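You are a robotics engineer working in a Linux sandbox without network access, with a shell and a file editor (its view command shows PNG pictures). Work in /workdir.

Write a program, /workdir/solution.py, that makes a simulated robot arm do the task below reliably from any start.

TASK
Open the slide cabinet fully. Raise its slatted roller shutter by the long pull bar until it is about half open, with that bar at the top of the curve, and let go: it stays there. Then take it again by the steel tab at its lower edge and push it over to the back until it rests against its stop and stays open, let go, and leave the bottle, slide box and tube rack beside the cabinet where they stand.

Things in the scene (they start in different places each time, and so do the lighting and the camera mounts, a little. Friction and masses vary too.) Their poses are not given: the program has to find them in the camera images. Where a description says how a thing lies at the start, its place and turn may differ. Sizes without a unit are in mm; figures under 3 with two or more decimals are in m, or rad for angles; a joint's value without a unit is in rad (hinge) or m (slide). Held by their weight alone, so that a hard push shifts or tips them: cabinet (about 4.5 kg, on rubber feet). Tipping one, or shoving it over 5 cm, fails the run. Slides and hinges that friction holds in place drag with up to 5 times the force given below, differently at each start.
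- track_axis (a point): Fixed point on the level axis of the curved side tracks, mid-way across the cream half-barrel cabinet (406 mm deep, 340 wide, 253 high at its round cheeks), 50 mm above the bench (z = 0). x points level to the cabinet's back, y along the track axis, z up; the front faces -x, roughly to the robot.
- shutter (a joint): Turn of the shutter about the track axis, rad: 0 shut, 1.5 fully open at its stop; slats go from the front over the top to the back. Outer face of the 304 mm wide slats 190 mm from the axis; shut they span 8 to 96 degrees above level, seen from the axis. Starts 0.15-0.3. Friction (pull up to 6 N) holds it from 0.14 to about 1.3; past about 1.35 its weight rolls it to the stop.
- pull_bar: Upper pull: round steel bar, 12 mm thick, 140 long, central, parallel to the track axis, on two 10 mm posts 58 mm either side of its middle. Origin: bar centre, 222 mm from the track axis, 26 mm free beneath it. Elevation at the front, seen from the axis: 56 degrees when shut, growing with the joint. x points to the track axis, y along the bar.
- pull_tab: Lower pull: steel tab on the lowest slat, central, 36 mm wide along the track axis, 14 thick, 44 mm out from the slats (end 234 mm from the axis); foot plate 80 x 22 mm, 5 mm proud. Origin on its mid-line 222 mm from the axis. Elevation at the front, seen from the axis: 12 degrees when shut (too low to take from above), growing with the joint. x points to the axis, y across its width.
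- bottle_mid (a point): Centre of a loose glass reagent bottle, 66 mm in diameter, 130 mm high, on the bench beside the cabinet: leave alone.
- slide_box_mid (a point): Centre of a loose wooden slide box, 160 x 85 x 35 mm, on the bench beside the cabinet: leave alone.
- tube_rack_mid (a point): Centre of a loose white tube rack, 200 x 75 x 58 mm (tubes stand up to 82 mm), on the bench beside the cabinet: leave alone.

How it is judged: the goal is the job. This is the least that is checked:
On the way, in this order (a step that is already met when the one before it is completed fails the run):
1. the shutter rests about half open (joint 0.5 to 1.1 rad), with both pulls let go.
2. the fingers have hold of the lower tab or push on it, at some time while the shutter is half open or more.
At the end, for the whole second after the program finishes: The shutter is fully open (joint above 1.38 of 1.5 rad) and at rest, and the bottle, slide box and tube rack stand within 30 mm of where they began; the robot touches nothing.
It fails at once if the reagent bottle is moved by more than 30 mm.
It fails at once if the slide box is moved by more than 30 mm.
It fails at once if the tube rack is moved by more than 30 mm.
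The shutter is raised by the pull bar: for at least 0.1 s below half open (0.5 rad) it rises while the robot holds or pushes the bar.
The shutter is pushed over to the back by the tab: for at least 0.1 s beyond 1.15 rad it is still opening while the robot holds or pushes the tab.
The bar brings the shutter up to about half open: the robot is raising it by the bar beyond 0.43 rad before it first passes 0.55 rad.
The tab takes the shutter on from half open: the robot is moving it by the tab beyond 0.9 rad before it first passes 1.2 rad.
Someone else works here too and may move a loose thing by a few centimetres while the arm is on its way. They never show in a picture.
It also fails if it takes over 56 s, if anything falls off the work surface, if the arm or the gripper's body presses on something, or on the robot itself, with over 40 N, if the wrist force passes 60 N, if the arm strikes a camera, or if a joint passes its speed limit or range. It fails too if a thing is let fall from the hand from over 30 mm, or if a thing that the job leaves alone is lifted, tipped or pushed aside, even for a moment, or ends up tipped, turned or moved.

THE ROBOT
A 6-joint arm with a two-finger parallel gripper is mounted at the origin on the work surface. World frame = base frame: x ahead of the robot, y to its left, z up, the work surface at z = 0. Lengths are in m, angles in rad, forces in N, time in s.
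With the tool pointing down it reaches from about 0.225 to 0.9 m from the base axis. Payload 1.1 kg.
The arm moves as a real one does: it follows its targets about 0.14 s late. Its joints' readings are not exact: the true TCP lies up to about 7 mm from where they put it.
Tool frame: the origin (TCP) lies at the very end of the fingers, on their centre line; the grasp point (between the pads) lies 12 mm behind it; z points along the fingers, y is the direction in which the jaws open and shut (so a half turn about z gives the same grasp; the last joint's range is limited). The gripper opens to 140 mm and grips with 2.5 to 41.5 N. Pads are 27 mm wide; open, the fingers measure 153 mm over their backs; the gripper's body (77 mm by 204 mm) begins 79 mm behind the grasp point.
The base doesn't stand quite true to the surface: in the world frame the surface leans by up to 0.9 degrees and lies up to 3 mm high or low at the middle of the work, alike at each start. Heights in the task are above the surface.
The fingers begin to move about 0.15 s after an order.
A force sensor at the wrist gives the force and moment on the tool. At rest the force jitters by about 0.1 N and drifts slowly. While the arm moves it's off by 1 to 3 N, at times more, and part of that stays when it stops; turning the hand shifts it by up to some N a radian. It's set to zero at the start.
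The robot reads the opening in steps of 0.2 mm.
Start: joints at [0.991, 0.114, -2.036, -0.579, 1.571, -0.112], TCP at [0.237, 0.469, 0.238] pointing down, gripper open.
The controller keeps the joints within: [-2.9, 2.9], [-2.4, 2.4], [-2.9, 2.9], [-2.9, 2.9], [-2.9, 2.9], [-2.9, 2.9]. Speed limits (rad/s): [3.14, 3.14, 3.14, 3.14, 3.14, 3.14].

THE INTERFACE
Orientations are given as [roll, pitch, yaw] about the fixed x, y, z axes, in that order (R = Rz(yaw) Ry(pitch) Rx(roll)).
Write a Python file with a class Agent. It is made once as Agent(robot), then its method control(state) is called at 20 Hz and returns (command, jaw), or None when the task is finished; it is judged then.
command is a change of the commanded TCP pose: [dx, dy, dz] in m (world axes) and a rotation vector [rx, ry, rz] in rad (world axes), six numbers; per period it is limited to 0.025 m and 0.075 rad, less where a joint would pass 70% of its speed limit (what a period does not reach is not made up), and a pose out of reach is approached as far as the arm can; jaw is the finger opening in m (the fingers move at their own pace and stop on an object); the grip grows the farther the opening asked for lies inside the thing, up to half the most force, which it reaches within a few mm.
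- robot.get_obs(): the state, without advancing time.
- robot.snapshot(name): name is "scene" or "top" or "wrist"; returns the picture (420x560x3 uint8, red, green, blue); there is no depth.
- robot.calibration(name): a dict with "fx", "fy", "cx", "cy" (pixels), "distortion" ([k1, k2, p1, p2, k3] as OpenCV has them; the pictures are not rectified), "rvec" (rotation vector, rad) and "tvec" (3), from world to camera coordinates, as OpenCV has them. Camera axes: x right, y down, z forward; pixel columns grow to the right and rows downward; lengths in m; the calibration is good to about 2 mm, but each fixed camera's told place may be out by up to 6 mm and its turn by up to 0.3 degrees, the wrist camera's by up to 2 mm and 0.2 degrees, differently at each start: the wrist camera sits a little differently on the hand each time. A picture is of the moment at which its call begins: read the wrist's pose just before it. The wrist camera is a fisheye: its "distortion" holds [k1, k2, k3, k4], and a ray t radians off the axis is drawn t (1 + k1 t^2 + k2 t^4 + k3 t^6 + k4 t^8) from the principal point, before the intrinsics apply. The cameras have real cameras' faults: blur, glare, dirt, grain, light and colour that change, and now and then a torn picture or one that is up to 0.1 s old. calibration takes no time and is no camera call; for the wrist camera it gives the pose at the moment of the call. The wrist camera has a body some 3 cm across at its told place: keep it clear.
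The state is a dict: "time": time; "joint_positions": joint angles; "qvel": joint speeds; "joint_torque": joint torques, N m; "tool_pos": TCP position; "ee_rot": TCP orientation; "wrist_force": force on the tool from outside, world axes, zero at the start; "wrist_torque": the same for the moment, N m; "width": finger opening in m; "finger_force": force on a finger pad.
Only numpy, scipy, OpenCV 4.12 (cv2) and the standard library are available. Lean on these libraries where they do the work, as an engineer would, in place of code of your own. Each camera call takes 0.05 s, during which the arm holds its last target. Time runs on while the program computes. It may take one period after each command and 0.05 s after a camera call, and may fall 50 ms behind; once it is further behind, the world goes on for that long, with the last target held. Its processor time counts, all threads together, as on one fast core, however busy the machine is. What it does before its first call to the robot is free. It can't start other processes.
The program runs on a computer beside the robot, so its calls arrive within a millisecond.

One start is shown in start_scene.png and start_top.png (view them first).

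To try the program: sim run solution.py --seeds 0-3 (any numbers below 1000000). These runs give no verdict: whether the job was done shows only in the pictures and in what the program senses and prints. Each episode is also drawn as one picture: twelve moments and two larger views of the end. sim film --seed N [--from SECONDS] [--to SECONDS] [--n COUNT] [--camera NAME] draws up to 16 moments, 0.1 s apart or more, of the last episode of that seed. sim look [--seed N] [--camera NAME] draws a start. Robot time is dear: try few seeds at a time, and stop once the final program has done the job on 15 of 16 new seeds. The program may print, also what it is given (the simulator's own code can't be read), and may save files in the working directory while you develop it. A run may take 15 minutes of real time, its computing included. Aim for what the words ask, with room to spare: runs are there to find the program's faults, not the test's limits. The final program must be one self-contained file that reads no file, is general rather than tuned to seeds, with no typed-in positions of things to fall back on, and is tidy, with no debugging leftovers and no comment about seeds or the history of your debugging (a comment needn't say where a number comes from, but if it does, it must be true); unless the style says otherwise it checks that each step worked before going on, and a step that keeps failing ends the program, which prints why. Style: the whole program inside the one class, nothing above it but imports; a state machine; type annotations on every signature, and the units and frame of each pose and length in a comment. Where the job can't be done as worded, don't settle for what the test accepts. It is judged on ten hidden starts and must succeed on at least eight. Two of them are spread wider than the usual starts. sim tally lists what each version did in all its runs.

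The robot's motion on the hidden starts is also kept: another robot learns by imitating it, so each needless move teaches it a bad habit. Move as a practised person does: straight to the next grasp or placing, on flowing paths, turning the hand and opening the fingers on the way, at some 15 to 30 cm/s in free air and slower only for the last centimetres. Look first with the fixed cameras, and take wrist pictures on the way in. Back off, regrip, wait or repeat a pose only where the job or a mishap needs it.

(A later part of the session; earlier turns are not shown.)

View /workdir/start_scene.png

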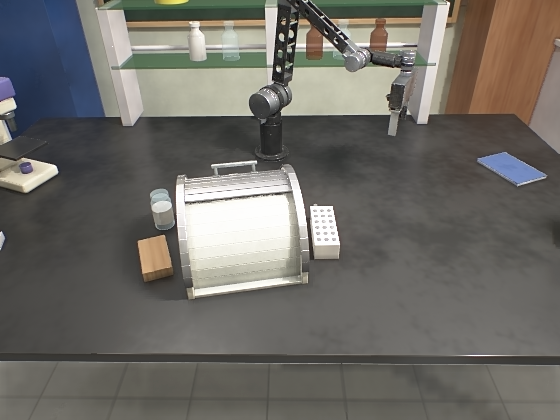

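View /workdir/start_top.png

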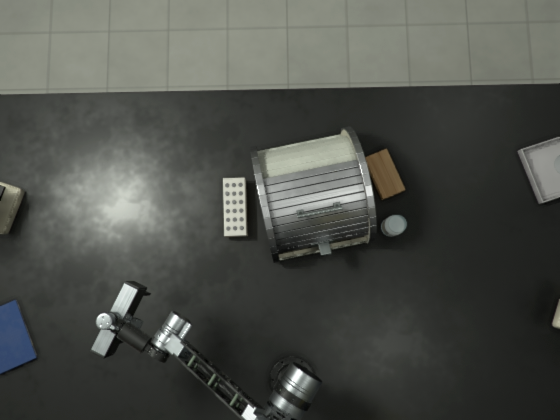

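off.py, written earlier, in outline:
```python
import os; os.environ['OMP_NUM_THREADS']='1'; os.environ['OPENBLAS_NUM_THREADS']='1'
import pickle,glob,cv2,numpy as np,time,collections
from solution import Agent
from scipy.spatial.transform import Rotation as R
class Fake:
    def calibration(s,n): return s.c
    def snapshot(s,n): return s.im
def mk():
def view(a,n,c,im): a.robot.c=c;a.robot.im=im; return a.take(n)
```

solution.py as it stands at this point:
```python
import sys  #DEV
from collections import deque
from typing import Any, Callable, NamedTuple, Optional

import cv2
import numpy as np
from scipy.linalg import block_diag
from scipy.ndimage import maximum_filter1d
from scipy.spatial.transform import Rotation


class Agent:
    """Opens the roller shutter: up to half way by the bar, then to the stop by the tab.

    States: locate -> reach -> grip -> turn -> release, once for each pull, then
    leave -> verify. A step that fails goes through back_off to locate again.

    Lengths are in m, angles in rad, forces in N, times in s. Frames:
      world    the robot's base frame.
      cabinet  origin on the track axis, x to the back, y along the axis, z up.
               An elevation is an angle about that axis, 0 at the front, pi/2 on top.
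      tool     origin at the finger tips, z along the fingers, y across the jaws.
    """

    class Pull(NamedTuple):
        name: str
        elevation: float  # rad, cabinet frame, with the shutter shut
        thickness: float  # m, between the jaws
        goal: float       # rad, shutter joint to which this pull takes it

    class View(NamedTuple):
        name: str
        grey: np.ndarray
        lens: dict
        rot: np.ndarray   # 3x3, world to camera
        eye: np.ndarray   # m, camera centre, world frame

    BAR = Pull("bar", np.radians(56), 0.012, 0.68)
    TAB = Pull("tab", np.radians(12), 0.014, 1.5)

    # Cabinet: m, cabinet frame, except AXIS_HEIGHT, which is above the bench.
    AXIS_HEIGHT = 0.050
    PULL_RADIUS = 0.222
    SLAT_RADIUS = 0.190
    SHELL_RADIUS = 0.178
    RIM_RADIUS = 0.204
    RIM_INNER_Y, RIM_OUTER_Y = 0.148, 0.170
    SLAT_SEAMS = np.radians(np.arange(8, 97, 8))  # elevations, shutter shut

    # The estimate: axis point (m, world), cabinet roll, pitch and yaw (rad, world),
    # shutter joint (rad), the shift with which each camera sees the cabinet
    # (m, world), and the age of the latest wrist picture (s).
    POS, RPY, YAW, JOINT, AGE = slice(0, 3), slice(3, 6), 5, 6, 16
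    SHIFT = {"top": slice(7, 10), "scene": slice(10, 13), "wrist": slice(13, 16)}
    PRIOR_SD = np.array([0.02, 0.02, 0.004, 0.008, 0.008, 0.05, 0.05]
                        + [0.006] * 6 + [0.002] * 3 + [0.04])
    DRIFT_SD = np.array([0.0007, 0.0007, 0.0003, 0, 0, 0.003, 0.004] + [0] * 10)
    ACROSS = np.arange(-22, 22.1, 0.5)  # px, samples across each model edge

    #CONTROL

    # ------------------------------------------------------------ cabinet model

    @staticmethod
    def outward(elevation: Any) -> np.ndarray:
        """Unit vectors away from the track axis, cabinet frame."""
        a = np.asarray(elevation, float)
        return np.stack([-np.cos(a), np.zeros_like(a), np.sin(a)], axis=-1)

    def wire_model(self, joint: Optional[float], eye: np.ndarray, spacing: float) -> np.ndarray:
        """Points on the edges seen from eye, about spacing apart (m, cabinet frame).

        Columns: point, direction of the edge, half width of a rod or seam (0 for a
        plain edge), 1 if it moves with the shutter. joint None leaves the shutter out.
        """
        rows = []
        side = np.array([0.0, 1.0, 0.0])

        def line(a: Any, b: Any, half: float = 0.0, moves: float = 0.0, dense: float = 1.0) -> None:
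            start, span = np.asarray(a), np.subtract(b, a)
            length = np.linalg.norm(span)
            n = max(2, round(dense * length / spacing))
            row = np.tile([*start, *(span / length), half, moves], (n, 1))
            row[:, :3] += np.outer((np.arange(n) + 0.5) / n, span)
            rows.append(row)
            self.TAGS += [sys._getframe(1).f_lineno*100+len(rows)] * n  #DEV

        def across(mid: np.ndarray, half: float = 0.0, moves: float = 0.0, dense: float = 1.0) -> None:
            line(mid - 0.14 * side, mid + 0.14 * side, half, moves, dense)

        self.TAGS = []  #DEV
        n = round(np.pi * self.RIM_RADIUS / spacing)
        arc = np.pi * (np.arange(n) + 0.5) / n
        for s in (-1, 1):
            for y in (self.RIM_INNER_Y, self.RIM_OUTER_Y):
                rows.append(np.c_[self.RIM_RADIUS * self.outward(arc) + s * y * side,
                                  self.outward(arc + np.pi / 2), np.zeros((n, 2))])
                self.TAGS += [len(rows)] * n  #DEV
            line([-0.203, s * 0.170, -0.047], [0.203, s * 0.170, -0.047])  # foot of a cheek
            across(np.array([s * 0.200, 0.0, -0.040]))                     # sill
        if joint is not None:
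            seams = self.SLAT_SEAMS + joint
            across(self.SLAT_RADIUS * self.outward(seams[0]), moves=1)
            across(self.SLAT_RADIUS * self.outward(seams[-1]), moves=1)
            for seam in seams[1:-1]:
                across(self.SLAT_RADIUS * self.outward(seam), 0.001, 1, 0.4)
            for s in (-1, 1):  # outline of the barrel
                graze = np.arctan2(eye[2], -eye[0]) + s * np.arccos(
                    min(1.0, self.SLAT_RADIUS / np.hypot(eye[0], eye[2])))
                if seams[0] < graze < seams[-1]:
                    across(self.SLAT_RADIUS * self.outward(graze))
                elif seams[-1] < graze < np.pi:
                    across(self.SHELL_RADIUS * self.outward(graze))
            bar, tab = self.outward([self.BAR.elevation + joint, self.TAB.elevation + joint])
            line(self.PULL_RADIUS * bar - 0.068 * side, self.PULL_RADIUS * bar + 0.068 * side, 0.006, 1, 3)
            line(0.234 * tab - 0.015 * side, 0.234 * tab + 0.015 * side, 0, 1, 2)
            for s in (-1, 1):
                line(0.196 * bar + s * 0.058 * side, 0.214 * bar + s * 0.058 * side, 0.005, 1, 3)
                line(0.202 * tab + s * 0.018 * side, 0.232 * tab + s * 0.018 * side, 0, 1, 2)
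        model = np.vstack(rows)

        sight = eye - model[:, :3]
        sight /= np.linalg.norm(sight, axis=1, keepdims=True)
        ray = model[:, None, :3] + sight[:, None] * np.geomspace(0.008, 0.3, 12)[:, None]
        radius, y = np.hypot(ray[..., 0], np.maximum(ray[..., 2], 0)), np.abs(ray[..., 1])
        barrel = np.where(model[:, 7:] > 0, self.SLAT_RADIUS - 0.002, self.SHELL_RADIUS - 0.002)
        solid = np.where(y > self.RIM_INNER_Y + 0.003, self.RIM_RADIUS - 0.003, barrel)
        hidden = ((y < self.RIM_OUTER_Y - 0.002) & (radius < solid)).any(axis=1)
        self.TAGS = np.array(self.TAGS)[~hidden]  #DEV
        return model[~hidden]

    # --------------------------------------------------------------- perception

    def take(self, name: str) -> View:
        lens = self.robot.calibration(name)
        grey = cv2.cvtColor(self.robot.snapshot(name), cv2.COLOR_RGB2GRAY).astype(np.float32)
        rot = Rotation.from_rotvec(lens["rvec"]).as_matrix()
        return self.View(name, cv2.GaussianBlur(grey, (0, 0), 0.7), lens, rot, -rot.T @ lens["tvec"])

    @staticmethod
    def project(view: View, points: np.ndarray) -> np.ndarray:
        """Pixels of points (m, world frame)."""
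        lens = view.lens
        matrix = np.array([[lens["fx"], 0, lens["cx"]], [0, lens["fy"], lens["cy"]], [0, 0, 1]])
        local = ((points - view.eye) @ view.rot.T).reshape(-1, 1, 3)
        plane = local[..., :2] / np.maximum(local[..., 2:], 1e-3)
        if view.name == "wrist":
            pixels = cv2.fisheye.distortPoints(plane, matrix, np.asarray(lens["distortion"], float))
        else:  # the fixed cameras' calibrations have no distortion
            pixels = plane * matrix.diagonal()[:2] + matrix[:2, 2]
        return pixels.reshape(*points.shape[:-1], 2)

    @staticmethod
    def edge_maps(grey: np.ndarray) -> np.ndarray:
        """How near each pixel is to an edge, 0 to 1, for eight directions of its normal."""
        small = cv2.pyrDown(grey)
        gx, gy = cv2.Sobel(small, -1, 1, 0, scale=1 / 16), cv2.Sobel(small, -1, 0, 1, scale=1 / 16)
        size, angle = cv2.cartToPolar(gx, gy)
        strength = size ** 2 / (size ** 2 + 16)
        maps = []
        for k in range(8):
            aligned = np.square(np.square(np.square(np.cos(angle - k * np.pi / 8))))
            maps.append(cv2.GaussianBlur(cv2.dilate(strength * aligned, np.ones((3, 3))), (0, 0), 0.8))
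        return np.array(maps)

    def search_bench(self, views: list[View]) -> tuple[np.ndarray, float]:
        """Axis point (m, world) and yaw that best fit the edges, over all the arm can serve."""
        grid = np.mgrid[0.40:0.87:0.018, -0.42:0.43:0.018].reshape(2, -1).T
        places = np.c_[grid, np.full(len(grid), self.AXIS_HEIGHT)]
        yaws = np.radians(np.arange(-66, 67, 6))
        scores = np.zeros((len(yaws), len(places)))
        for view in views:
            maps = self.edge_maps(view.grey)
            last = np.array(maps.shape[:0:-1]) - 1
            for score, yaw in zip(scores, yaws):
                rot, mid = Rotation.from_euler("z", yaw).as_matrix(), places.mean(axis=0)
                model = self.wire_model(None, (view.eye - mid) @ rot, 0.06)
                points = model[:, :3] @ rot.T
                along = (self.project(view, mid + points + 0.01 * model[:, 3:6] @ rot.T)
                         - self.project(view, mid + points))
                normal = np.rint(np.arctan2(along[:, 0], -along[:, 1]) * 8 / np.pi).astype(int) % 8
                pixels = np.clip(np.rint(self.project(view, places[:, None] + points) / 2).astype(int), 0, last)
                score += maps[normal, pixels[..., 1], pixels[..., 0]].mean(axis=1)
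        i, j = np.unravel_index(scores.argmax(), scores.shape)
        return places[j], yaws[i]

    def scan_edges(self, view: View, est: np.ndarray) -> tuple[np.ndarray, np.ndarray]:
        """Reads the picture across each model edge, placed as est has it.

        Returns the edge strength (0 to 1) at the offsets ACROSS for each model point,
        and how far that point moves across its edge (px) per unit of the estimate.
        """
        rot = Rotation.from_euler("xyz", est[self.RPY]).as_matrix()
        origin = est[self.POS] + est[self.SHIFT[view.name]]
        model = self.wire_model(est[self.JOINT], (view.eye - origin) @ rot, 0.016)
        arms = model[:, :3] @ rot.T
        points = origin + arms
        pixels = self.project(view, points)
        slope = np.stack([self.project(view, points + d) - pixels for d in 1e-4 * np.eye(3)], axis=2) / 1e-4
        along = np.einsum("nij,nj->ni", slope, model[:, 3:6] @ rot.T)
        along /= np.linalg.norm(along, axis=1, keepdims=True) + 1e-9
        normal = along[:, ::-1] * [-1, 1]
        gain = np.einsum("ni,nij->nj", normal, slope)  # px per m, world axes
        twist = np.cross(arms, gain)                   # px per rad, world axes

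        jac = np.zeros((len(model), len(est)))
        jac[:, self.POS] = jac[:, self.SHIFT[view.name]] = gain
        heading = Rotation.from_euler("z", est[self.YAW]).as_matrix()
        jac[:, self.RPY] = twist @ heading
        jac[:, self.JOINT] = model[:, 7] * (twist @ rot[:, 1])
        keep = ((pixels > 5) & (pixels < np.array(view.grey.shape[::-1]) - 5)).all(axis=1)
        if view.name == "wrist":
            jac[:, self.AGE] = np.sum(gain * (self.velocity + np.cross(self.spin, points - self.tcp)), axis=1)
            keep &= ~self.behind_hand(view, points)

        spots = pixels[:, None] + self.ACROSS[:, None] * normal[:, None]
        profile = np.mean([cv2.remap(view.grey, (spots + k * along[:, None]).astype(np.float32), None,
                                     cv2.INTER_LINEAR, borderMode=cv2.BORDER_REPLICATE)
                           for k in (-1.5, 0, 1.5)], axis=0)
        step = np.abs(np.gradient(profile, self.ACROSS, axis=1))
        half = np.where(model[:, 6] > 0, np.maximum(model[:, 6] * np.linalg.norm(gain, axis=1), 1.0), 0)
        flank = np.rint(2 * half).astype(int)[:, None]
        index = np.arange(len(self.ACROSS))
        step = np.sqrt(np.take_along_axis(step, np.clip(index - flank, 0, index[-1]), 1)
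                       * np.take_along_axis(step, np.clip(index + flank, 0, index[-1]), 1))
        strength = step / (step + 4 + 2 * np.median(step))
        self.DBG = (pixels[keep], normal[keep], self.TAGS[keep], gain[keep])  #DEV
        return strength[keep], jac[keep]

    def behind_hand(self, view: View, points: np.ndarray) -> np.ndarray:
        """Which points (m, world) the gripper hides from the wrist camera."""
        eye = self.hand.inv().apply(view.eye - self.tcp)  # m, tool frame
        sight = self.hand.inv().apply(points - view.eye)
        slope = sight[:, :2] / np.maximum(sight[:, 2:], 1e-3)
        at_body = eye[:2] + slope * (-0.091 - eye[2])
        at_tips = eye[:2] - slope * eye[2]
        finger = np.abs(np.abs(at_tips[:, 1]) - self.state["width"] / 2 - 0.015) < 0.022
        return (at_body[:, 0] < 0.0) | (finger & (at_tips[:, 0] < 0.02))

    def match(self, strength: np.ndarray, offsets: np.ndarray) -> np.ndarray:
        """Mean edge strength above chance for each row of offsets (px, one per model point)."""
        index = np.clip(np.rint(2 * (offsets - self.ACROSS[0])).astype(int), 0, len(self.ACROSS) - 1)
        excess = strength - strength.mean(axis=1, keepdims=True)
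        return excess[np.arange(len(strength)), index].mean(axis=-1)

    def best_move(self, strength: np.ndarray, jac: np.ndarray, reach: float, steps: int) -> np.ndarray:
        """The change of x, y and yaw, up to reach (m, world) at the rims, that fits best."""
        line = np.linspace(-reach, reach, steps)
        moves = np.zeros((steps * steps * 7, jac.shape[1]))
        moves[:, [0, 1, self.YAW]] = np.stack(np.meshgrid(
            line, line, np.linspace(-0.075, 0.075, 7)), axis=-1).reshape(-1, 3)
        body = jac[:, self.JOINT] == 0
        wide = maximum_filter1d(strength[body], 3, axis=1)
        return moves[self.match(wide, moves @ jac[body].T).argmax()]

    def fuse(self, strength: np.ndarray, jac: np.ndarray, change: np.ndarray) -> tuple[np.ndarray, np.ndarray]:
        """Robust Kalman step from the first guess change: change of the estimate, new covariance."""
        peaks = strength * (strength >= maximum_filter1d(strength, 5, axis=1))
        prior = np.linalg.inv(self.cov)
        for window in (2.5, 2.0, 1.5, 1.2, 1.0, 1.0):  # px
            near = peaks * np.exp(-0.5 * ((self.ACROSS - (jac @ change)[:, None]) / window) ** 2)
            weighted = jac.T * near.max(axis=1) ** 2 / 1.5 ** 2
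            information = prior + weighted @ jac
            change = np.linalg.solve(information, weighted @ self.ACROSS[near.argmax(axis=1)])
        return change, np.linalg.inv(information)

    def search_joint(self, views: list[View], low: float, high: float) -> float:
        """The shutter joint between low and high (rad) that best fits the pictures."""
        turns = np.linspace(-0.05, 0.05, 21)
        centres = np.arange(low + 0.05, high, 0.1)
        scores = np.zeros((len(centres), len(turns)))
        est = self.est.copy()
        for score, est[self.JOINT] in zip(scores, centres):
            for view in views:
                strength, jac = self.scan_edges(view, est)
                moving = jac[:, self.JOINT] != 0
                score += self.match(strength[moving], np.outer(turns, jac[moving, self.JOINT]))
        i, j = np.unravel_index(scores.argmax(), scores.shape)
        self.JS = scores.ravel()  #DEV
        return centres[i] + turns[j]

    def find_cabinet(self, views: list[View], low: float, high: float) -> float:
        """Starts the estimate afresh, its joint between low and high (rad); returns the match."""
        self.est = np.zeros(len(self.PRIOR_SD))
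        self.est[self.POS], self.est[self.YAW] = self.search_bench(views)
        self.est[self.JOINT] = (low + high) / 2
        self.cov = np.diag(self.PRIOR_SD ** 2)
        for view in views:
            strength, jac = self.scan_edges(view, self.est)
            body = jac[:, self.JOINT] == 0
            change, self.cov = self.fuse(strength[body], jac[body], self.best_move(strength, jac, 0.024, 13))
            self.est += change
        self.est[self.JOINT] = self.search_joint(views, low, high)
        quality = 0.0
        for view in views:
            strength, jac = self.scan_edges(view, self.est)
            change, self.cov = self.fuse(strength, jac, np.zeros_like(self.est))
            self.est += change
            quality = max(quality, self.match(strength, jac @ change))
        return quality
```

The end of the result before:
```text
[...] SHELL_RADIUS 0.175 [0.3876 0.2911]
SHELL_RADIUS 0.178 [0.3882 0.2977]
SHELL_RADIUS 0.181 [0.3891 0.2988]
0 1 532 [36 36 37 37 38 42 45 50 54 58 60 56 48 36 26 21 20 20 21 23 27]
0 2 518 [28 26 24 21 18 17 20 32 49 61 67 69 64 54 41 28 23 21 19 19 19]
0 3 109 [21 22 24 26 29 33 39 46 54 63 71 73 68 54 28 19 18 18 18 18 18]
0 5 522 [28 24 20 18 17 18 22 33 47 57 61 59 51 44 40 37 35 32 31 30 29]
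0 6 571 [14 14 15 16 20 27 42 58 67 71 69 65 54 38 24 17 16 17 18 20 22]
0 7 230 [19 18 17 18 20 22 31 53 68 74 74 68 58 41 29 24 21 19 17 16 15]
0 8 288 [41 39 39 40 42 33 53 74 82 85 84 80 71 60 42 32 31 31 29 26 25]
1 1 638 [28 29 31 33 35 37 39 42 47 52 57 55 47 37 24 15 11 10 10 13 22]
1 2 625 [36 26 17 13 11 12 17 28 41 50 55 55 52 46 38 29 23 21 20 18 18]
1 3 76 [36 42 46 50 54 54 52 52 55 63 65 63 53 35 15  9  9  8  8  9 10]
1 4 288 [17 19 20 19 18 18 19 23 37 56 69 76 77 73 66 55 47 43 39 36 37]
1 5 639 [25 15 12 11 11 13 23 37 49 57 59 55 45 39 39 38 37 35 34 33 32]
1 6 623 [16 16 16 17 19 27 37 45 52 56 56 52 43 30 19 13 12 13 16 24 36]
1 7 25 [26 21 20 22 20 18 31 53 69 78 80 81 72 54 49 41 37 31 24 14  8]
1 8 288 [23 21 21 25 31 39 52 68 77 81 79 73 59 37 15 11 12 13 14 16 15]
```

```bash
cd /workdir; cp solution.py vision_part.py; cat > control_part.txt <<'E'
    # Arm, m: shoulder height, sideways offset, upper arm, forearm, wrist, wrist to finger tips.
    LINKS = (0.2455, 0.05868, 0.43675, 0.38019, 0.15383, 0.23301)
    ELBOW_LIMIT = -2.72     # rad, folded as far as is comfortable
    ROLL_LIMIT = 2.65       # rad, last joint
    PAD_DEPTH = 0.012       # m, grasp point behind the finger tips, tool frame
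    OPENING = 0.060         # m, jaws on the way to a pull

    PERIOD = 0.05           # s
    LAG = 0.2               # s, for the arm to catch up with its target
    TRAVEL_SPEED = 0.27     # m/s
    ARRIVAL_SPEED = 0.07    # m/s, over the last centimetres
    TURN_SPEED = 0.55       # rad/s of the shutter
    SEAT_SPEED = 0.12       # rad/s of the shutter, onto its stop
    BUMP_FORCE = 9.0        # N, where nothing should be touched
    STOP_FORCE = 5.0        # N, above the shutter's drag
    JAM_FORCE = 38.0        # N
    MIN_MATCH = 0.17        # see match()
    MAX_MISHAPS = 4
    TIME_LIMIT = 52.0       # s

    def __init__(self, robot: Any) -> None:
        self.robot = robot
        self.states: dict[str, Callable[[], None]] = {
            "locate": self.locate, "reach": self.reach, "grip": self.grip, "turn": self.turn,
            "release": self.release, "leave": self.leave, "verify": self.verify}
        self.phase, self.since, self.ticks = "locate", 0.0, 0
        self.pull = self.BAR
        self.mishaps = 0
        self.gripped = False                 # whether a pull has been in the hand yet
        self.est = np.zeros(len(self.PRIOR_SD))
        self.cov = np.diag(self.PRIOR_SD ** 2)
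        self.aim = self.est.copy()           # the estimate, smoothed, that the hand steers by
        self.target: Optional[np.ndarray] = None   # m, commanded finger tips, world frame
        self.target_rot = Rotation.identity()      # commanded tool to world
        self.jaw = self.OPENING              # m
        self.side = 1.0                      # tool x along (+1) or against (-1) cabinet y
        self.steepest = 0.0                  # rad, least elevation of the tool's axis
        self.give = np.zeros(3)              # m, yielded to the pull: outward, along the axis, onward
        self.origin = (np.zeros(3), Rotation.identity())  # m, world: pose where the path began
        self.progress, self.speed = 0.0, 0.0  # share of the path done; m/s on it, or rad/s in a turn
        self.rest_force = np.zeros(3)        # N, world: the sensor's reading when touching nothing
        self.drags: deque = deque(maxlen=10)  # N, latest forces against the turn
        self.widths: deque = deque(maxlen=3)  # m, latest openings
        self.LOG, self.PICS = [], []  #DEV

    def control(self, state: dict) -> Optional[tuple[np.ndarray, float]]:
        self.sense(state)
        if self.target is None:
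            self.target, self.target_rot = self.tcp.copy(), self.hand
        before, before_rot = self.target, self.target_rot
        if state["time"] > self.TIME_LIMIT:
            self.give_up("out of time")
        self.LOG.append(dict(state, phase=self.phase, pull=self.pull.name, target=self.target.copy(), aim=self.aim.copy(), est=self.est.copy(), give=self.give.copy(), lf=self.pull_force(), prog=self.progress))  #DEV
        if self.phase in self.states:
            self.ticks += 1
            self.states[self.phase]()
        if self.phase not in self.states:
            import pickle; pickle.dump((self.LOG, self.PICS), open(f"/workdir/runs/{self.est[0]*1e3:.0f}_{self.est[1]*1e3:.0f}.pkl", "wb")); print("saved", f"{self.est[0]*1e3:.0f}_{self.est[1]*1e3:.0f}")  #DEV
            return None
        return np.r_[self.target - before, (self.target_rot * before_rot.inv()).as_rotvec()], self.jaw

    def sense(self, state: dict) -> None:
        self.state = state
        self.tcp = np.asarray(state["tool_pos"], float)         # m, world frame
        self.hand = Rotation.from_euler("xyz", state["ee_rot"])  # tool to world
        self.force = np.asarray(state["wrist_force"], float)    # N, world frame

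    def enter(self, phase: str) -> None:
        self.phase, self.since, self.ticks = phase, self.state["time"], 0
        self.origin, self.progress, self.speed = (self.target, self.target_rot), 0.0, 0.0
        self.drags.clear()
        self.widths.clear()
        print(f"{self.since:.2f} {phase} {self.pull.name} est", self.est[:7].round(3), "give", (self.give*1e3).round(1), "F", self.pull_force().round(1), "w", self.state["width"])  #DEV

    def give_up(self, why: str) -> None:
        print(f"Gave up in state {self.phase} ({self.pull.name}): {why}")
        self.phase = "failed"

    def mishap(self, why: str, then: str) -> None:
        """Goes to the state then, to try again, unless too much has gone wrong already."""
        self.mishaps += 1
        if self.mishaps > self.MAX_MISHAPS:
            self.give_up(why)
        else:
            print(f"Trying again: {why}")
            self.enter(then)

    # ------------------------------------------------------------------- states

    def locate(self) -> None:
        """Finds the cabinet with the fixed cameras and picks the pull that is due."""
        views = [self.take("scene"), self.take("top")]
        match = self.find_cabinet(views, 0.05, 1.55 if self.gripped else 0.45)
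        self.sense(self.robot.get_obs())
        print("locate", match)  #DEV
        if match < self.MIN_MATCH:
            self.mishap("the cabinet is not to be seen", "locate")
            return
        if self.pull is self.TAB and self.est[self.JOINT] > self.TAB.goal - 0.06:
            self.enter("done")
            return
        self.pull = self.BAR if self.est[self.JOINT] < self.BAR.goal - 0.1 else self.TAB
        self.aim = self.est.copy()
        self.choose_side()
        self.begin_reach()

    def begin_reach(self) -> None:
        self.give = np.zeros(3)
        self.choose_lean()
        self.enter("reach")

    def reach(self) -> None:
        """One sweep to the pull, ending along the fingers, with pictures on the way."""
        self.jaw = self.OPENING
        goal, goal_rot = self.grasp_pose(self.aim)
        distance = np.linalg.norm(goal - self.tcp)
        looking = distance > 0.025 and np.linalg.norm(self.tcp - self.origin[0]) > 0.04
        if looking and self.ticks % 4 == 0:
            camera = "wrist" if distance < 0.18 and self.ticks % 8 else "scene"
            if (camera == "wrist" or self.ticks % 8 == 0) and not self.track(camera):
                self.mishap("the cabinet is not where it was", "leave" if distance < 0.06 else "locate")
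                return
        self.aim += 0.35 * (self.est - self.aim)
        if self.ticks == 1 or distance > 0.06:
            self.rest_force = self.force if self.ticks == 1 else 0.7 * self.rest_force + 0.3 * self.force
        if np.linalg.norm(self.force - self.rest_force) > self.BUMP_FORCE:
            self.mishap("bumped into something on the way", "leave")
            return

        goal, goal_rot = self.grasp_pose(self.aim)
        start, start_rot = self.origin
        span = np.linalg.norm(goal - start)
        lift = min(0.10, 0.6 * span)
        onward = max(0.0, 0.5 * (span - 0.25)) * (goal - start) / span
        points = [start, start + start_rot.apply([0, 0, -lift]) + onward,
                  goal + goal_rot.apply([0, 0, -min(0.16, 0.6 * span)]), goal]
        # The arm holds still for a picture: the steps either side of it make that up.
        step = self.PERIOD * (1.5 if looking and self.ticks % 4 in (0, 3)
                              and (distance < 0.18 or self.ticks % 8 in (0, 7)) else 1.0)
        if self.follow(points, goal_rot, self.ARRIVAL_SPEED, step):
            self.enter("grip")

    def grip(self) -> None:
        """Closes on the pull, the hand giving way so that it centres itself."""
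        self.jaw = self.pull.thickness - 0.008
        self.comply(np.ones(3), 2.0)
        self.target, self.target_rot = self.grasp_pose(self.aim)
        self.widths.append(self.state["width"])
        waited = self.state["time"] - self.since
        if waited > 0.3 and np.ptp(self.widths) < 0.001 and self.holding():
            self.gripped = True
            self.enter("turn")
        elif waited > 2.0 or self.state["width"] < self.pull.thickness - 0.005:
            self.mishap(f"missed the {self.pull.name}", "release")

    def turn(self) -> None:
        """Carries the pull round the track axis, giving way across the track."""
        drag = -self.pull_force()[2]
        left = self.pull.goal - self.aim[self.JOINT]
        if self.pull is self.BAR:
            wanted, arrived = np.sqrt(2 * 1.5 * max(left, 0.0)), left < 0.002
        else:
            wanted = np.sqrt(self.SEAT_SPEED ** 2 + 2 * 1.2 * max(left - 0.04, 0.0))
            seated = left < 0.1 and len(self.drags) > 3 and drag > min(self.drags) + self.STOP_FORCE
            arrived = seated or left < -0.08
        self.drags.append(drag)
        if arrived:
            self.est[self.JOINT] = min(self.aim[self.JOINT], self.pull.goal)
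            self.enter("release")
        elif np.linalg.norm(self.force - self.rest_force) > self.JAM_FORCE:
            self.mishap("the shutter jams", "release")
        elif not self.holding():
            self.mishap(f"lost the {self.pull.name}", "release")
        else:
            self.speed = min(self.TURN_SPEED, wanted, self.speed + 2.0 * self.PERIOD)
            self.aim[self.JOINT] += self.speed * self.PERIOD
            self.comply(np.array([1.0, 1.0, 0.0]), 3.0)
            self.target, self.target_rot = self.grasp_pose(self.aim)

    def release(self) -> None:
        """Opens the jaws, and goes on when they are clear of the pull."""
        self.jaw = self.OPENING
        if self.state["width"] > self.pull.thickness + 0.016:
            if self.pull is self.BAR and self.est[self.JOINT] > self.BAR.goal - 0.05:
                self.pull = self.TAB
                self.cov[self.JOINT, self.JOINT] += 0.015 ** 2
                self.begin_reach()
            else:
                self.enter("leave")
        elif self.state["time"] - self.since > 2.0:
            self.give_up("the fingers do not open")

    def leave(self) -> None:
        """Draws the hand back along its fingers."""
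        start, start_rot = self.origin
        points = np.linspace(start, start + start_rot.apply([0, 0, -0.07]), 4)
        if self.follow(points, start_rot, self.TRAVEL_SPEED, self.PERIOD):
            self.enter("verify" if self.est[self.JOINT] > self.TAB.goal - 0.1 else "locate")

    def verify(self) -> None:
        """Looks whether the shutter has stayed open."""
        joint = self.search_joint([self.take("scene")], 0.95, 1.6)
        print("verify", joint, self.JS.max(), self.JS[abs(np.arange(len(self.JS))-self.JS.argmax())>10].max())  #DEV
        if joint > self.TAB.goal - 0.06:
            self.enter("done")
        else:
            self.mishap("the shutter is not at its stop", "locate")

    # ------------------------------------------------------------------- motion

    def pull_axes(self, est: np.ndarray, elevation: float) -> np.ndarray:
        """Rows: outward, along the track axis, onward at that elevation; world frame."""
        local = [self.outward(elevation), [0, 1, 0], self.outward(elevation + np.pi / 2)]
        return Rotation.from_euler("xyz", est[self.RPY]).apply(local)

    def pull_force(self) -> np.ndarray:
        """Force on the hand (N): outward, along the track axis, onward."""
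        axes = self.pull_axes(self.aim, self.pull.elevation + self.aim[self.JOINT])
        return axes @ (self.force - self.rest_force)

    def grasp_pose(self, est: np.ndarray, clearance: float = 0.0) -> tuple[np.ndarray, Rotation]:
        """Finger tips (m, world frame) and tool rotation on the pull, or clearance (m) short of it."""
        elevation = self.pull.elevation + est[self.JOINT]
        grasp = est[self.POS] + (self.give + [self.PULL_RADIUS, 0, 0]) @ self.pull_axes(est, elevation)
        out, along, _ = self.pull_axes(est, max(elevation, self.steepest))
        x, z = self.side * along, -out
        return grasp + (self.PAD_DEPTH - clearance) * z, Rotation.from_matrix(np.c_[x, np.cross(z, x), z])

    def joints(self, tips: np.ndarray, rot: Rotation) -> np.ndarray:
        """Joint angles (rad) for the finger tips at tips (m, world frame), elbow up."""
        height, offset, upper, fore, wrist, tool = self.LINKS
        centre = tips - rot.apply([0, 0, tool])
        radius = np.sqrt(max(centre[0] ** 2 + centre[1] ** 2 - offset ** 2, 1e-6))
        base = np.arctan2(centre[1], centre[0]) - np.arctan2(offset, radius)
        axes = (Rotation.from_euler("z", -base) * rot).as_matrix()
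        pitch = np.arctan2(-axes[2, 2], axes[0, 2])
        ahead, up = radius - wrist * np.sin(pitch), centre[2] - height - wrist * np.cos(pitch)
        elbow = np.arccos(np.clip((ahead ** 2 + up ** 2 - upper ** 2 - fore ** 2) / (2 * upper * fore), -1, 1))
        shoulder = np.arctan2(ahead, up) - np.arctan2(fore * np.sin(elbow), upper + fore * np.cos(elbow))
        return np.array([base, shoulder, -elbow, pitch - shoulder - elbow,
                         np.arccos(-axes[1, 2]), np.arctan2(-axes[1, 0], -axes[1, 1])])

    def choose_side(self) -> None:
        """Of the two like grasps takes the nearer, unless the last joint would run out at the tab."""
        tab = self.aim.copy()
        tab[self.JOINT] = self.BAR.goal + self.TAB.elevation - self.pull.elevation
        self.steepest, costs = 0.0, {}
        for self.side in (1.0, -1.0):
            pose = self.grasp_pose(tab, 0.05)
            roll = self.joints(*pose)[5]
            spent = abs(roll) > self.ROLL_LIMIT or roll * self.side > 0.5
            costs[self.side] = (spent, (pose[1] * self.target_rot.inv()).magnitude())
        self.side = min(costs, key=costs.get)

    def choose_lean(self) -> None:
        """Holds the hand more upright than the pull where the elbow would fold too far."""
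        elevation = self.pull.elevation + self.aim[self.JOINT]
        for self.steepest in elevation + np.arange(0.0, 0.36, 0.02):
            if min(self.joints(*self.grasp_pose(self.aim, c))[2] for c in (0.0, 0.05)) > self.ELBOW_LIMIT:
                break

    def follow(self, points: Any, goal_rot: Rotation, arrival: float, step: float) -> bool:
        """Moves step (s) along the Bezier curve of four points (m, world frame); True at its end."""
        u = np.linspace(0, 1, 80)[:, None]
        curve = np.hstack([(1 - u) ** 3, 3 * u * (1 - u) ** 2, 3 * u * u * (1 - u), u ** 3]) @ points
        run = np.r_[0, np.cumsum(np.linalg.norm(np.diff(curve, axis=0), axis=1))]
        swing = (goal_rot * self.origin[1].inv()).as_rotvec()

        def pose(share: float) -> tuple[np.ndarray, Rotation]:
            w = np.clip((share - 0.03) / 0.87, 0, 1)
            return (np.array([np.interp(share * run[-1], run, c) for c in curve.T]),
                    Rotation.from_rotvec(w * w * (3 - 2 * w) * swing) * self.origin[1])

        left = (1 - self.progress) * run[-1]
        self.speed = min(self.TRAVEL_SPEED, self.speed + 0.9 * step, np.sqrt(2 * 0.6 * left) + 0.005,
                         np.sqrt(arrival ** 2 + 2 * 0.4 * max(left - 0.025, 0)))
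        advance = self.speed * step / run[-1]
        # Keep inside what the controller passes on in one period.
        (here, here_rot), (there, there_rot) = pose(self.progress), pose(self.progress + advance)
        excess = max(1.0, (there_rot * here_rot.inv()).magnitude() / 0.068,
                     np.abs(self.joints(there, there_rot) - self.joints(here, here_rot)).max() / 0.095)
        self.progress = min(1.0, self.progress + advance / excess)
        self.target, self.target_rot = pose(self.progress)
        return self.progress >= 1.0

    def comply(self, axes: np.ndarray, slack: float) -> None:
        """Gives way, along the chosen pull axes, to force beyond slack (N)."""
        force = self.pull_force()
        speed = np.clip(0.002 * (force - np.clip(force, -slack, slack)), -0.03, 0.03)  # m/s
        self.give = np.clip(self.give + axes * speed * self.PERIOD, -0.025, 0.025)

    def holding(self) -> bool:
        return -0.004 < self.state["width"] - self.pull.thickness < 0.014 and self.state["finger_force"] > 2.0
E
cat > track_part.txt <<'E'

    def track(self, camera: str) -> bool:
        """Refines the estimate with one more picture; False if the cabinet has been moved."""
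        view = self.take(camera)
        self.cov += np.diag(self.DRIFT_SD ** 2)
        self.est[self.AGE] = self.cov[self.AGE] = self.cov[:, self.AGE] = 0.0
        self.cov[self.AGE, self.AGE] = self.PRIOR_SD[self.AGE] ** 2
        strength, jac = self.scan_edges(view, self.est)
        if len(strength) < 60:
            return True
        change, cov = self.fuse(strength, jac, np.zeros_like(self.est))
        match = self.match(strength, jac @ change)
        print(f"   {self.state['time']:.2f} {camera} m {match:.2f} n {len(jac)}", (change[[0,1,2,5,6,16]]*1e3).round(1))  #DEV
        if camera == "scene":
            move = self.best_move(strength, jac, 0.054, 19)
            moved = self.fuse(strength, jac, move)[0]
        if match > self.MIN_MATCH:
            self.est, self.cov = self.est + change, cov
        return camera == "wrist" or match > 0.6 * self.scene_match
E
python3 - <<'E'
s=open('/workdir/vision_part.py').read()
s=s.replace("    #CONTROL\n",open('/workdir/control_part.txt').read())+open('/workdir/track_part.txt').read()
s=s.replace("SHELL_RADIUS = 0.178","SHELL_RADIUS = 0.180").replace("RIM_RADIUS = 0.204","RIM_RADIUS = 0.203").replace("0.148, 0.170","0.150, 0.171")
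s=s.replace("from scipy.linalg import block_diag\n","")
s=s.replace("""        if camera == "scene":
            move = self.best_move(strength, jac, 0.054, 19)
            moved = self.fuse(strength, jac, move)[0]
""","")
s=s.replace("""        quality = 0.0
""","""        matches = {}
""").replace("""            quality = max(quality, self.match(strength, jac @ change))
        return quality""","""            matches[view.name] = self.match(strength, jac @ change)
        self.scene_match = matches["scene"]
        return max(matches.values())""")
s=s.replace("""        self.LOG, self.PICS""","""        self.scene_match = 0.0               # how well the scene camera saw the cabinet when it was found
        self.LOG, self.PICS""")
s=s.replace("""        grey = cv2.cvtColor(self.robot.snapshot(name), cv2.COLOR_RGB2GRAY).astype(np.float32)
""","""        picture = self.robot.snapshot(name)
        if hasattr(self, "PICS"): self.PICS.append((name, self.state, lens, picture, self.est.copy(), self.cov.copy()))  #DEV
        grey = cv2.cvtColor(picture, cv2.COLOR_RGB2GRAY).astype(np.float32)
""")
s=s.replace("""np.sum(gain * (self.velocity + np.cross(self.spin, points - self.tcp)), axis=1)""","""np.sum(gain * self.hand_velocity(points), axis=1)""")
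s=s.replace("""    def behind_hand(""","""    def hand_velocity(self, points: np.ndarray) -> np.ndarray:
        \"\"\"Velocity (m/s, world frame) of points (m, world frame) if they were fixed to the hand.\"\"\"
        last = self.last_state
        spin = (self.hand * Rotation.from_euler("xyz", last["ee_rot"]).inv()).as_rotvec()
        shift = self.tcp - last["tool_pos"] + np.cross(spin, points - self.tcp)
        return shift / max(self.state["time"] - last["time"], self.PERIOD)

    def behind_hand(""")
s=s.replace("        self.state = state\n","        self.last_state, self.state = self.state, state\n").replace("        self.robot = robot\n","        self.robot = robot\n        self.state: dict = {}\n")
open('/workdir/solution.py','w').write(s)
E
mkdir -p runs; cat > off3.py <<'E'
from off import *
T=[]
for f in sorted(glob.glob('hov/*.pkl')):
    p,log,pics=pickle.load(open(f,'rb')); a=Agent(Fake()); del a.PICS
    print('ik',max(abs(a.joints(s['tool_pos'],R.from_euler('xyz',s['ee_rot']))-s['joint_positions']).max() for s in log))
    V=[view(a,n,c,im) for n,st,c,im in pics[1::-1]]; a.find_cabinet(V,.05,.45); print(a.est[:7].round(3),a.scene_match)
    for k,(n,st,c,im) in enumerate(pics[2:]):
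        a.sense([s for s in log if s['time']<st['time']-.01][-1]); a.sense(st); a.robot.c=c;a.robot.im=im
        t=time.process_time();a.track(n); t=time.process_time()-t
        if k in (5,8,11): T.append(draw(a,a.take(n),im,2.5,500,400))
    print(a.est.round(3),t)
cv2.imwrite('z.png',np.vstack([np.hstack(T[i:i+3]) for i in range(0,12,3)])[...,::-1])
E
python3 off3.py
```

View /workdir/z.png

```text
ik 2.4424906541753444e-15
[ 0.64  -0.092  0.055  0.009 -0.007  0.014  0.28 ] 0.3843591
   1.39 wrist m 0.03 n 64 [-0.2 -0.2  0.  -0.   0.  -0.7]
   1.94 wrist m 0.06 n 149 [ -2.2  -1.4   0.1   0.3  -0.2 -12.7]
   2.49 wrist m 0.12 n 227 [-0.5 -0.2  0.6 -0.5  1.1  0.1]
   3.04 wrist m 0.10 n 238 [-1.8 -2.3  1.8 -1.8  0.1 13.7]
   3.54 wrist m 0.07 n 233 [-1.1 -4.3  2.6 -1.4 -0.3  0. ]
   3.59 scene m 0.39 n 305 [ 0.4 -0.1  0.2 -0.3  6.5  0. ]
   3.64 top m 0.28 n 363 [-0.5  0.1 -0.1  0.6 -6.2  0. ]
   4.89 wrist m 0.17 n 269 [-1.4 -2.6  1.1 -0.5  1.7 -0.6]
   4.94 scene m 0.39 n 305 [ 0.3 -0.   0.1  0.   5.1  0. ]
   4.99 top m 0.27 n 363 [-0.2  0.1  0.   0.5 -3.9  0. ]
   6.44 wrist m 0.08 n 233 [-2.3 -2.7  1.   0.   1.7  0.2]
   6.49 scene m 0.39 n 305 [ 0.3 -0.  -0.  -0.5  4.6  0. ]
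   6.54 top m 0.28 n 363 [-0.   0.   0.   0.8 -3.   0. ]
   8.99 wrist m 0.23 n 304 [-1.3 -3.   2.1 -2.3  1.  -0.1]
   9.04 scene m 0.38 n 305 [0.1 0.  0.  0.6 4.  0. ]
   9.09 top m 0.25 n 363 [-0.1  0.1 -0.   0.8 -4.8  0. ]
[ 0.639 -0.095  0.057  0.011 -0.015  0.014  0.284  0.002  0.002  0.002  0.001  0.004  0.006 -0.    -0.001  0.001  0.   ] 0.011334696000000033
ik 2.220446049250313e-15
[ 0.598 -0.135  0.052  0.002 -0.003 -0.404  0.161] 0.41730458
   1.35 wrist m 0.41 n 100 [-0.4 -0.  -0.1 -1.9  1.4 -4.5]
   1.90 wrist m 0.28 n 179 [-0.8  0.5  1.1 -4.   2.1 -4.2]
   2.45 wrist m 0.25 n 222 [ 0.2 -0.1 -0.3 -3.3  0.6 -2.1]
   3.00 wrist m 0.29 n 228 [ 0.4  0.2 -0.2 -0.8  1.4  3.3]
   3.50 wrist m 0.26 n 242 [ 0.4 -0.1  0.1 -1.2 -2.8  0.3]
   3.55 scene m 0.41 n 300 [ 0.1  0.2 -0.   4.4  2.   0. ]
   3.60 top m 0.30 n 362 [-0.3 -0.2  0.   0.8 -2.4  0. ]
   4.85 wrist m 0.30 n 265 [ 1.  -0.1 -0.4 -1.9 -1.  -0.9]
   4.90 scene m 0.41 n 300 [-0.2  0.1  0.   2.6  3.   0. ]
   4.95 top m 0.30 n 362 [-0.2 -0.1  0.  -0.2 -2.7  0. ]
   6.40 wrist m 0.17 n 233 [ 0.1  0.2  0.2 -2.1  3.1 -0. ]
   6.45 scene m 0.42 n 300 [-0.1 -0.   0.   2.6  3.4  0. ]
   6.50 top m 0.32 n 362 [-0.  -0.1  0.  -0.5 -2.4  0. ]
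   8.95 wrist m 0.36 n 291 [ 0.1  0.2  0.3 -2.1 -1.   1.5]
   9.00 scene m 0.39 n 300 [ 0.  -0.  -0.   2.4  2.8  0. ]
   9.05 top m 0.27 n 362 [-0.  -0.1  0.  -0.4 -0.5  0. ]
[ 0.598 -0.134  0.053  0.005 -0.006 -0.408  0.165 -0.001 -0.002  0.01   0.002  0.002 -0.004 -0.    -0.     0.     0.   ] 0.010703203000000272
ik 1.5543122344752192e-15
[ 0.55  -0.135  0.051  0.004 -0.    -0.545  0.238] 0.3791277
   1.34 wrist m 0.16 n 99 [ 3.   1.1  0.6 -0.7  0.2 19.7]
   1.89 wrist m 0.27 n 182 [-5.9 -2.1  0.  -5.2  0.6  7.1]
   2.44 wrist m 0.29 n 211 [ 0.7 -1.  -1.  -1.9  4.   9.3]
   2.99 wrist m 0.24 n 240 [ 0.9 -0.2 -0.1  0.5 -3.7 19.9]
   3.49 wrist m 0.26 n 244 [ 1.4 -2.   0.7 -0.6 -0.1  1. ]
   3.54 scene m 0.37 n 312 [-0.1  0.4  0.   5.   1.6  0. ]
   3.59 top m 0.25 n 362 [-0.2 -0.1  0.1 -1.  -4.6  0. ]
   4.84 wrist m 0.26 n 246 [ 0.8 -0.3 -0.1 -1.2  0.  -1.6]
   4.89 scene m 0.37 n 312 [-0.2 -0.   0.   2.5  3.4  0. ]
   4.94 top m 0.25 n 362 [-0.1  0.1  0.  -1.1 -4.2  0. ]
   6.39 wrist m 0.10 n 225 [ 0.1  0.2  0.4 -1.1 -1.   1.4]
   6.44 scene m 0.37 n 312 [-0.1 -0.1 -0.   3.4  3.9  0. ]
   6.49 top m 0.27 n 362 [ 0.   0.1  0.  -2.2 -4.7  0. ]
   8.94 wrist m 0.29 n 282 [ 0.3 -0.2 -0.3 -3.1  0.7  0.2]
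   8.99 scene m 0.36 n 312 [-0.1 -0.   0.   2.8  3.1  0. ]
   9.04 top m 0.23 n 362 [ 0.2 -0.1  0.1 -0.6 -0.2  0. ]
[ 0.548 -0.141  0.051  0.008 -0.001 -0.548  0.237  0.006  0.004  0.01  -0.001  0.008 -0.004 -0.001 -0.001 -0.     0.   ] 0.010869398000000086
ik 1.5543122344752192e-15
[ 0.654  0.168  0.05   0.005 -0.007  0.665  0.197] 0.36117032
   0.78 wrist m 0.24 n 133 [ -0.7  -1.4  -0.3   0.1  -1.4 -10. ]
   1.32 wrist m 0.30 n 120 [ -0.1  -1.4  -0.7   0.1  -0.7 -11.2]
   1.88 wrist m 0.36 n 184 [ 1.1 -3.2 -1.8 -3.7 -2.3 10.2]
   2.42 wrist m 0.31 n 240 [ 1.2  0.   0.5 -1.1  1.  10.7]
   2.98 wrist m 0.30 n 228 [ 0.8 -0.   0.3  2.1  1.1 18.1]
   3.48 wrist m 0.30 n 237 [ 0.7 -0.5  0.5  1.6  0.1  0.5]
   3.52 scene m 0.36 n 313 [-0.2  0.6 -0.1  1.   4.4  0. ]
   3.58 top m 0.27 n 361 [-0.2  0.1  0.1  0.9 -1.7  0. ]
   4.83 wrist m 0.27 n 255 [-0.1 -0.2  0.5 -0.8 -0.1 -1. ]
   4.88 scene m 0.35 n 313 [ 0.   0.1 -0.1 -0.5  3.3  0. ]
   4.92 top m 0.27 n 361 [-0.1 -0.   0.   1.3 -1.2  0. ]
   6.38 wrist m 0.21 n 222 [ 0.5  0.2  0.7 -0.2  5.5 -3.8]
   6.42 scene m 0.37 n 313 [ 0.  -0.1  0.  -0.9  0.8  0. ]
   6.47 top m 0.31 n 361 [-0.4 -0.2 -0.   1.1 -2.9  0. ]
   8.93 wrist m 0.29 n 282 [-0.1 -0.7  0.3  1.5 -0.1  0.2]
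   8.97 scene m 0.35 n 313 [ 0.   0.3  0.  -0.9  1.9  0. ]
   9.03 top m 0.27 n 361 [-0.   0.2  0.   0.2 -1.1  0. ]
[ 0.657  0.161  0.051  0.004 -0.012  0.666  0.204 -0.007  0.011  0.006  0.003 -0.    -0.001  0.001 -0.001 -0.001  0.   ] 0.011972984000000242
```

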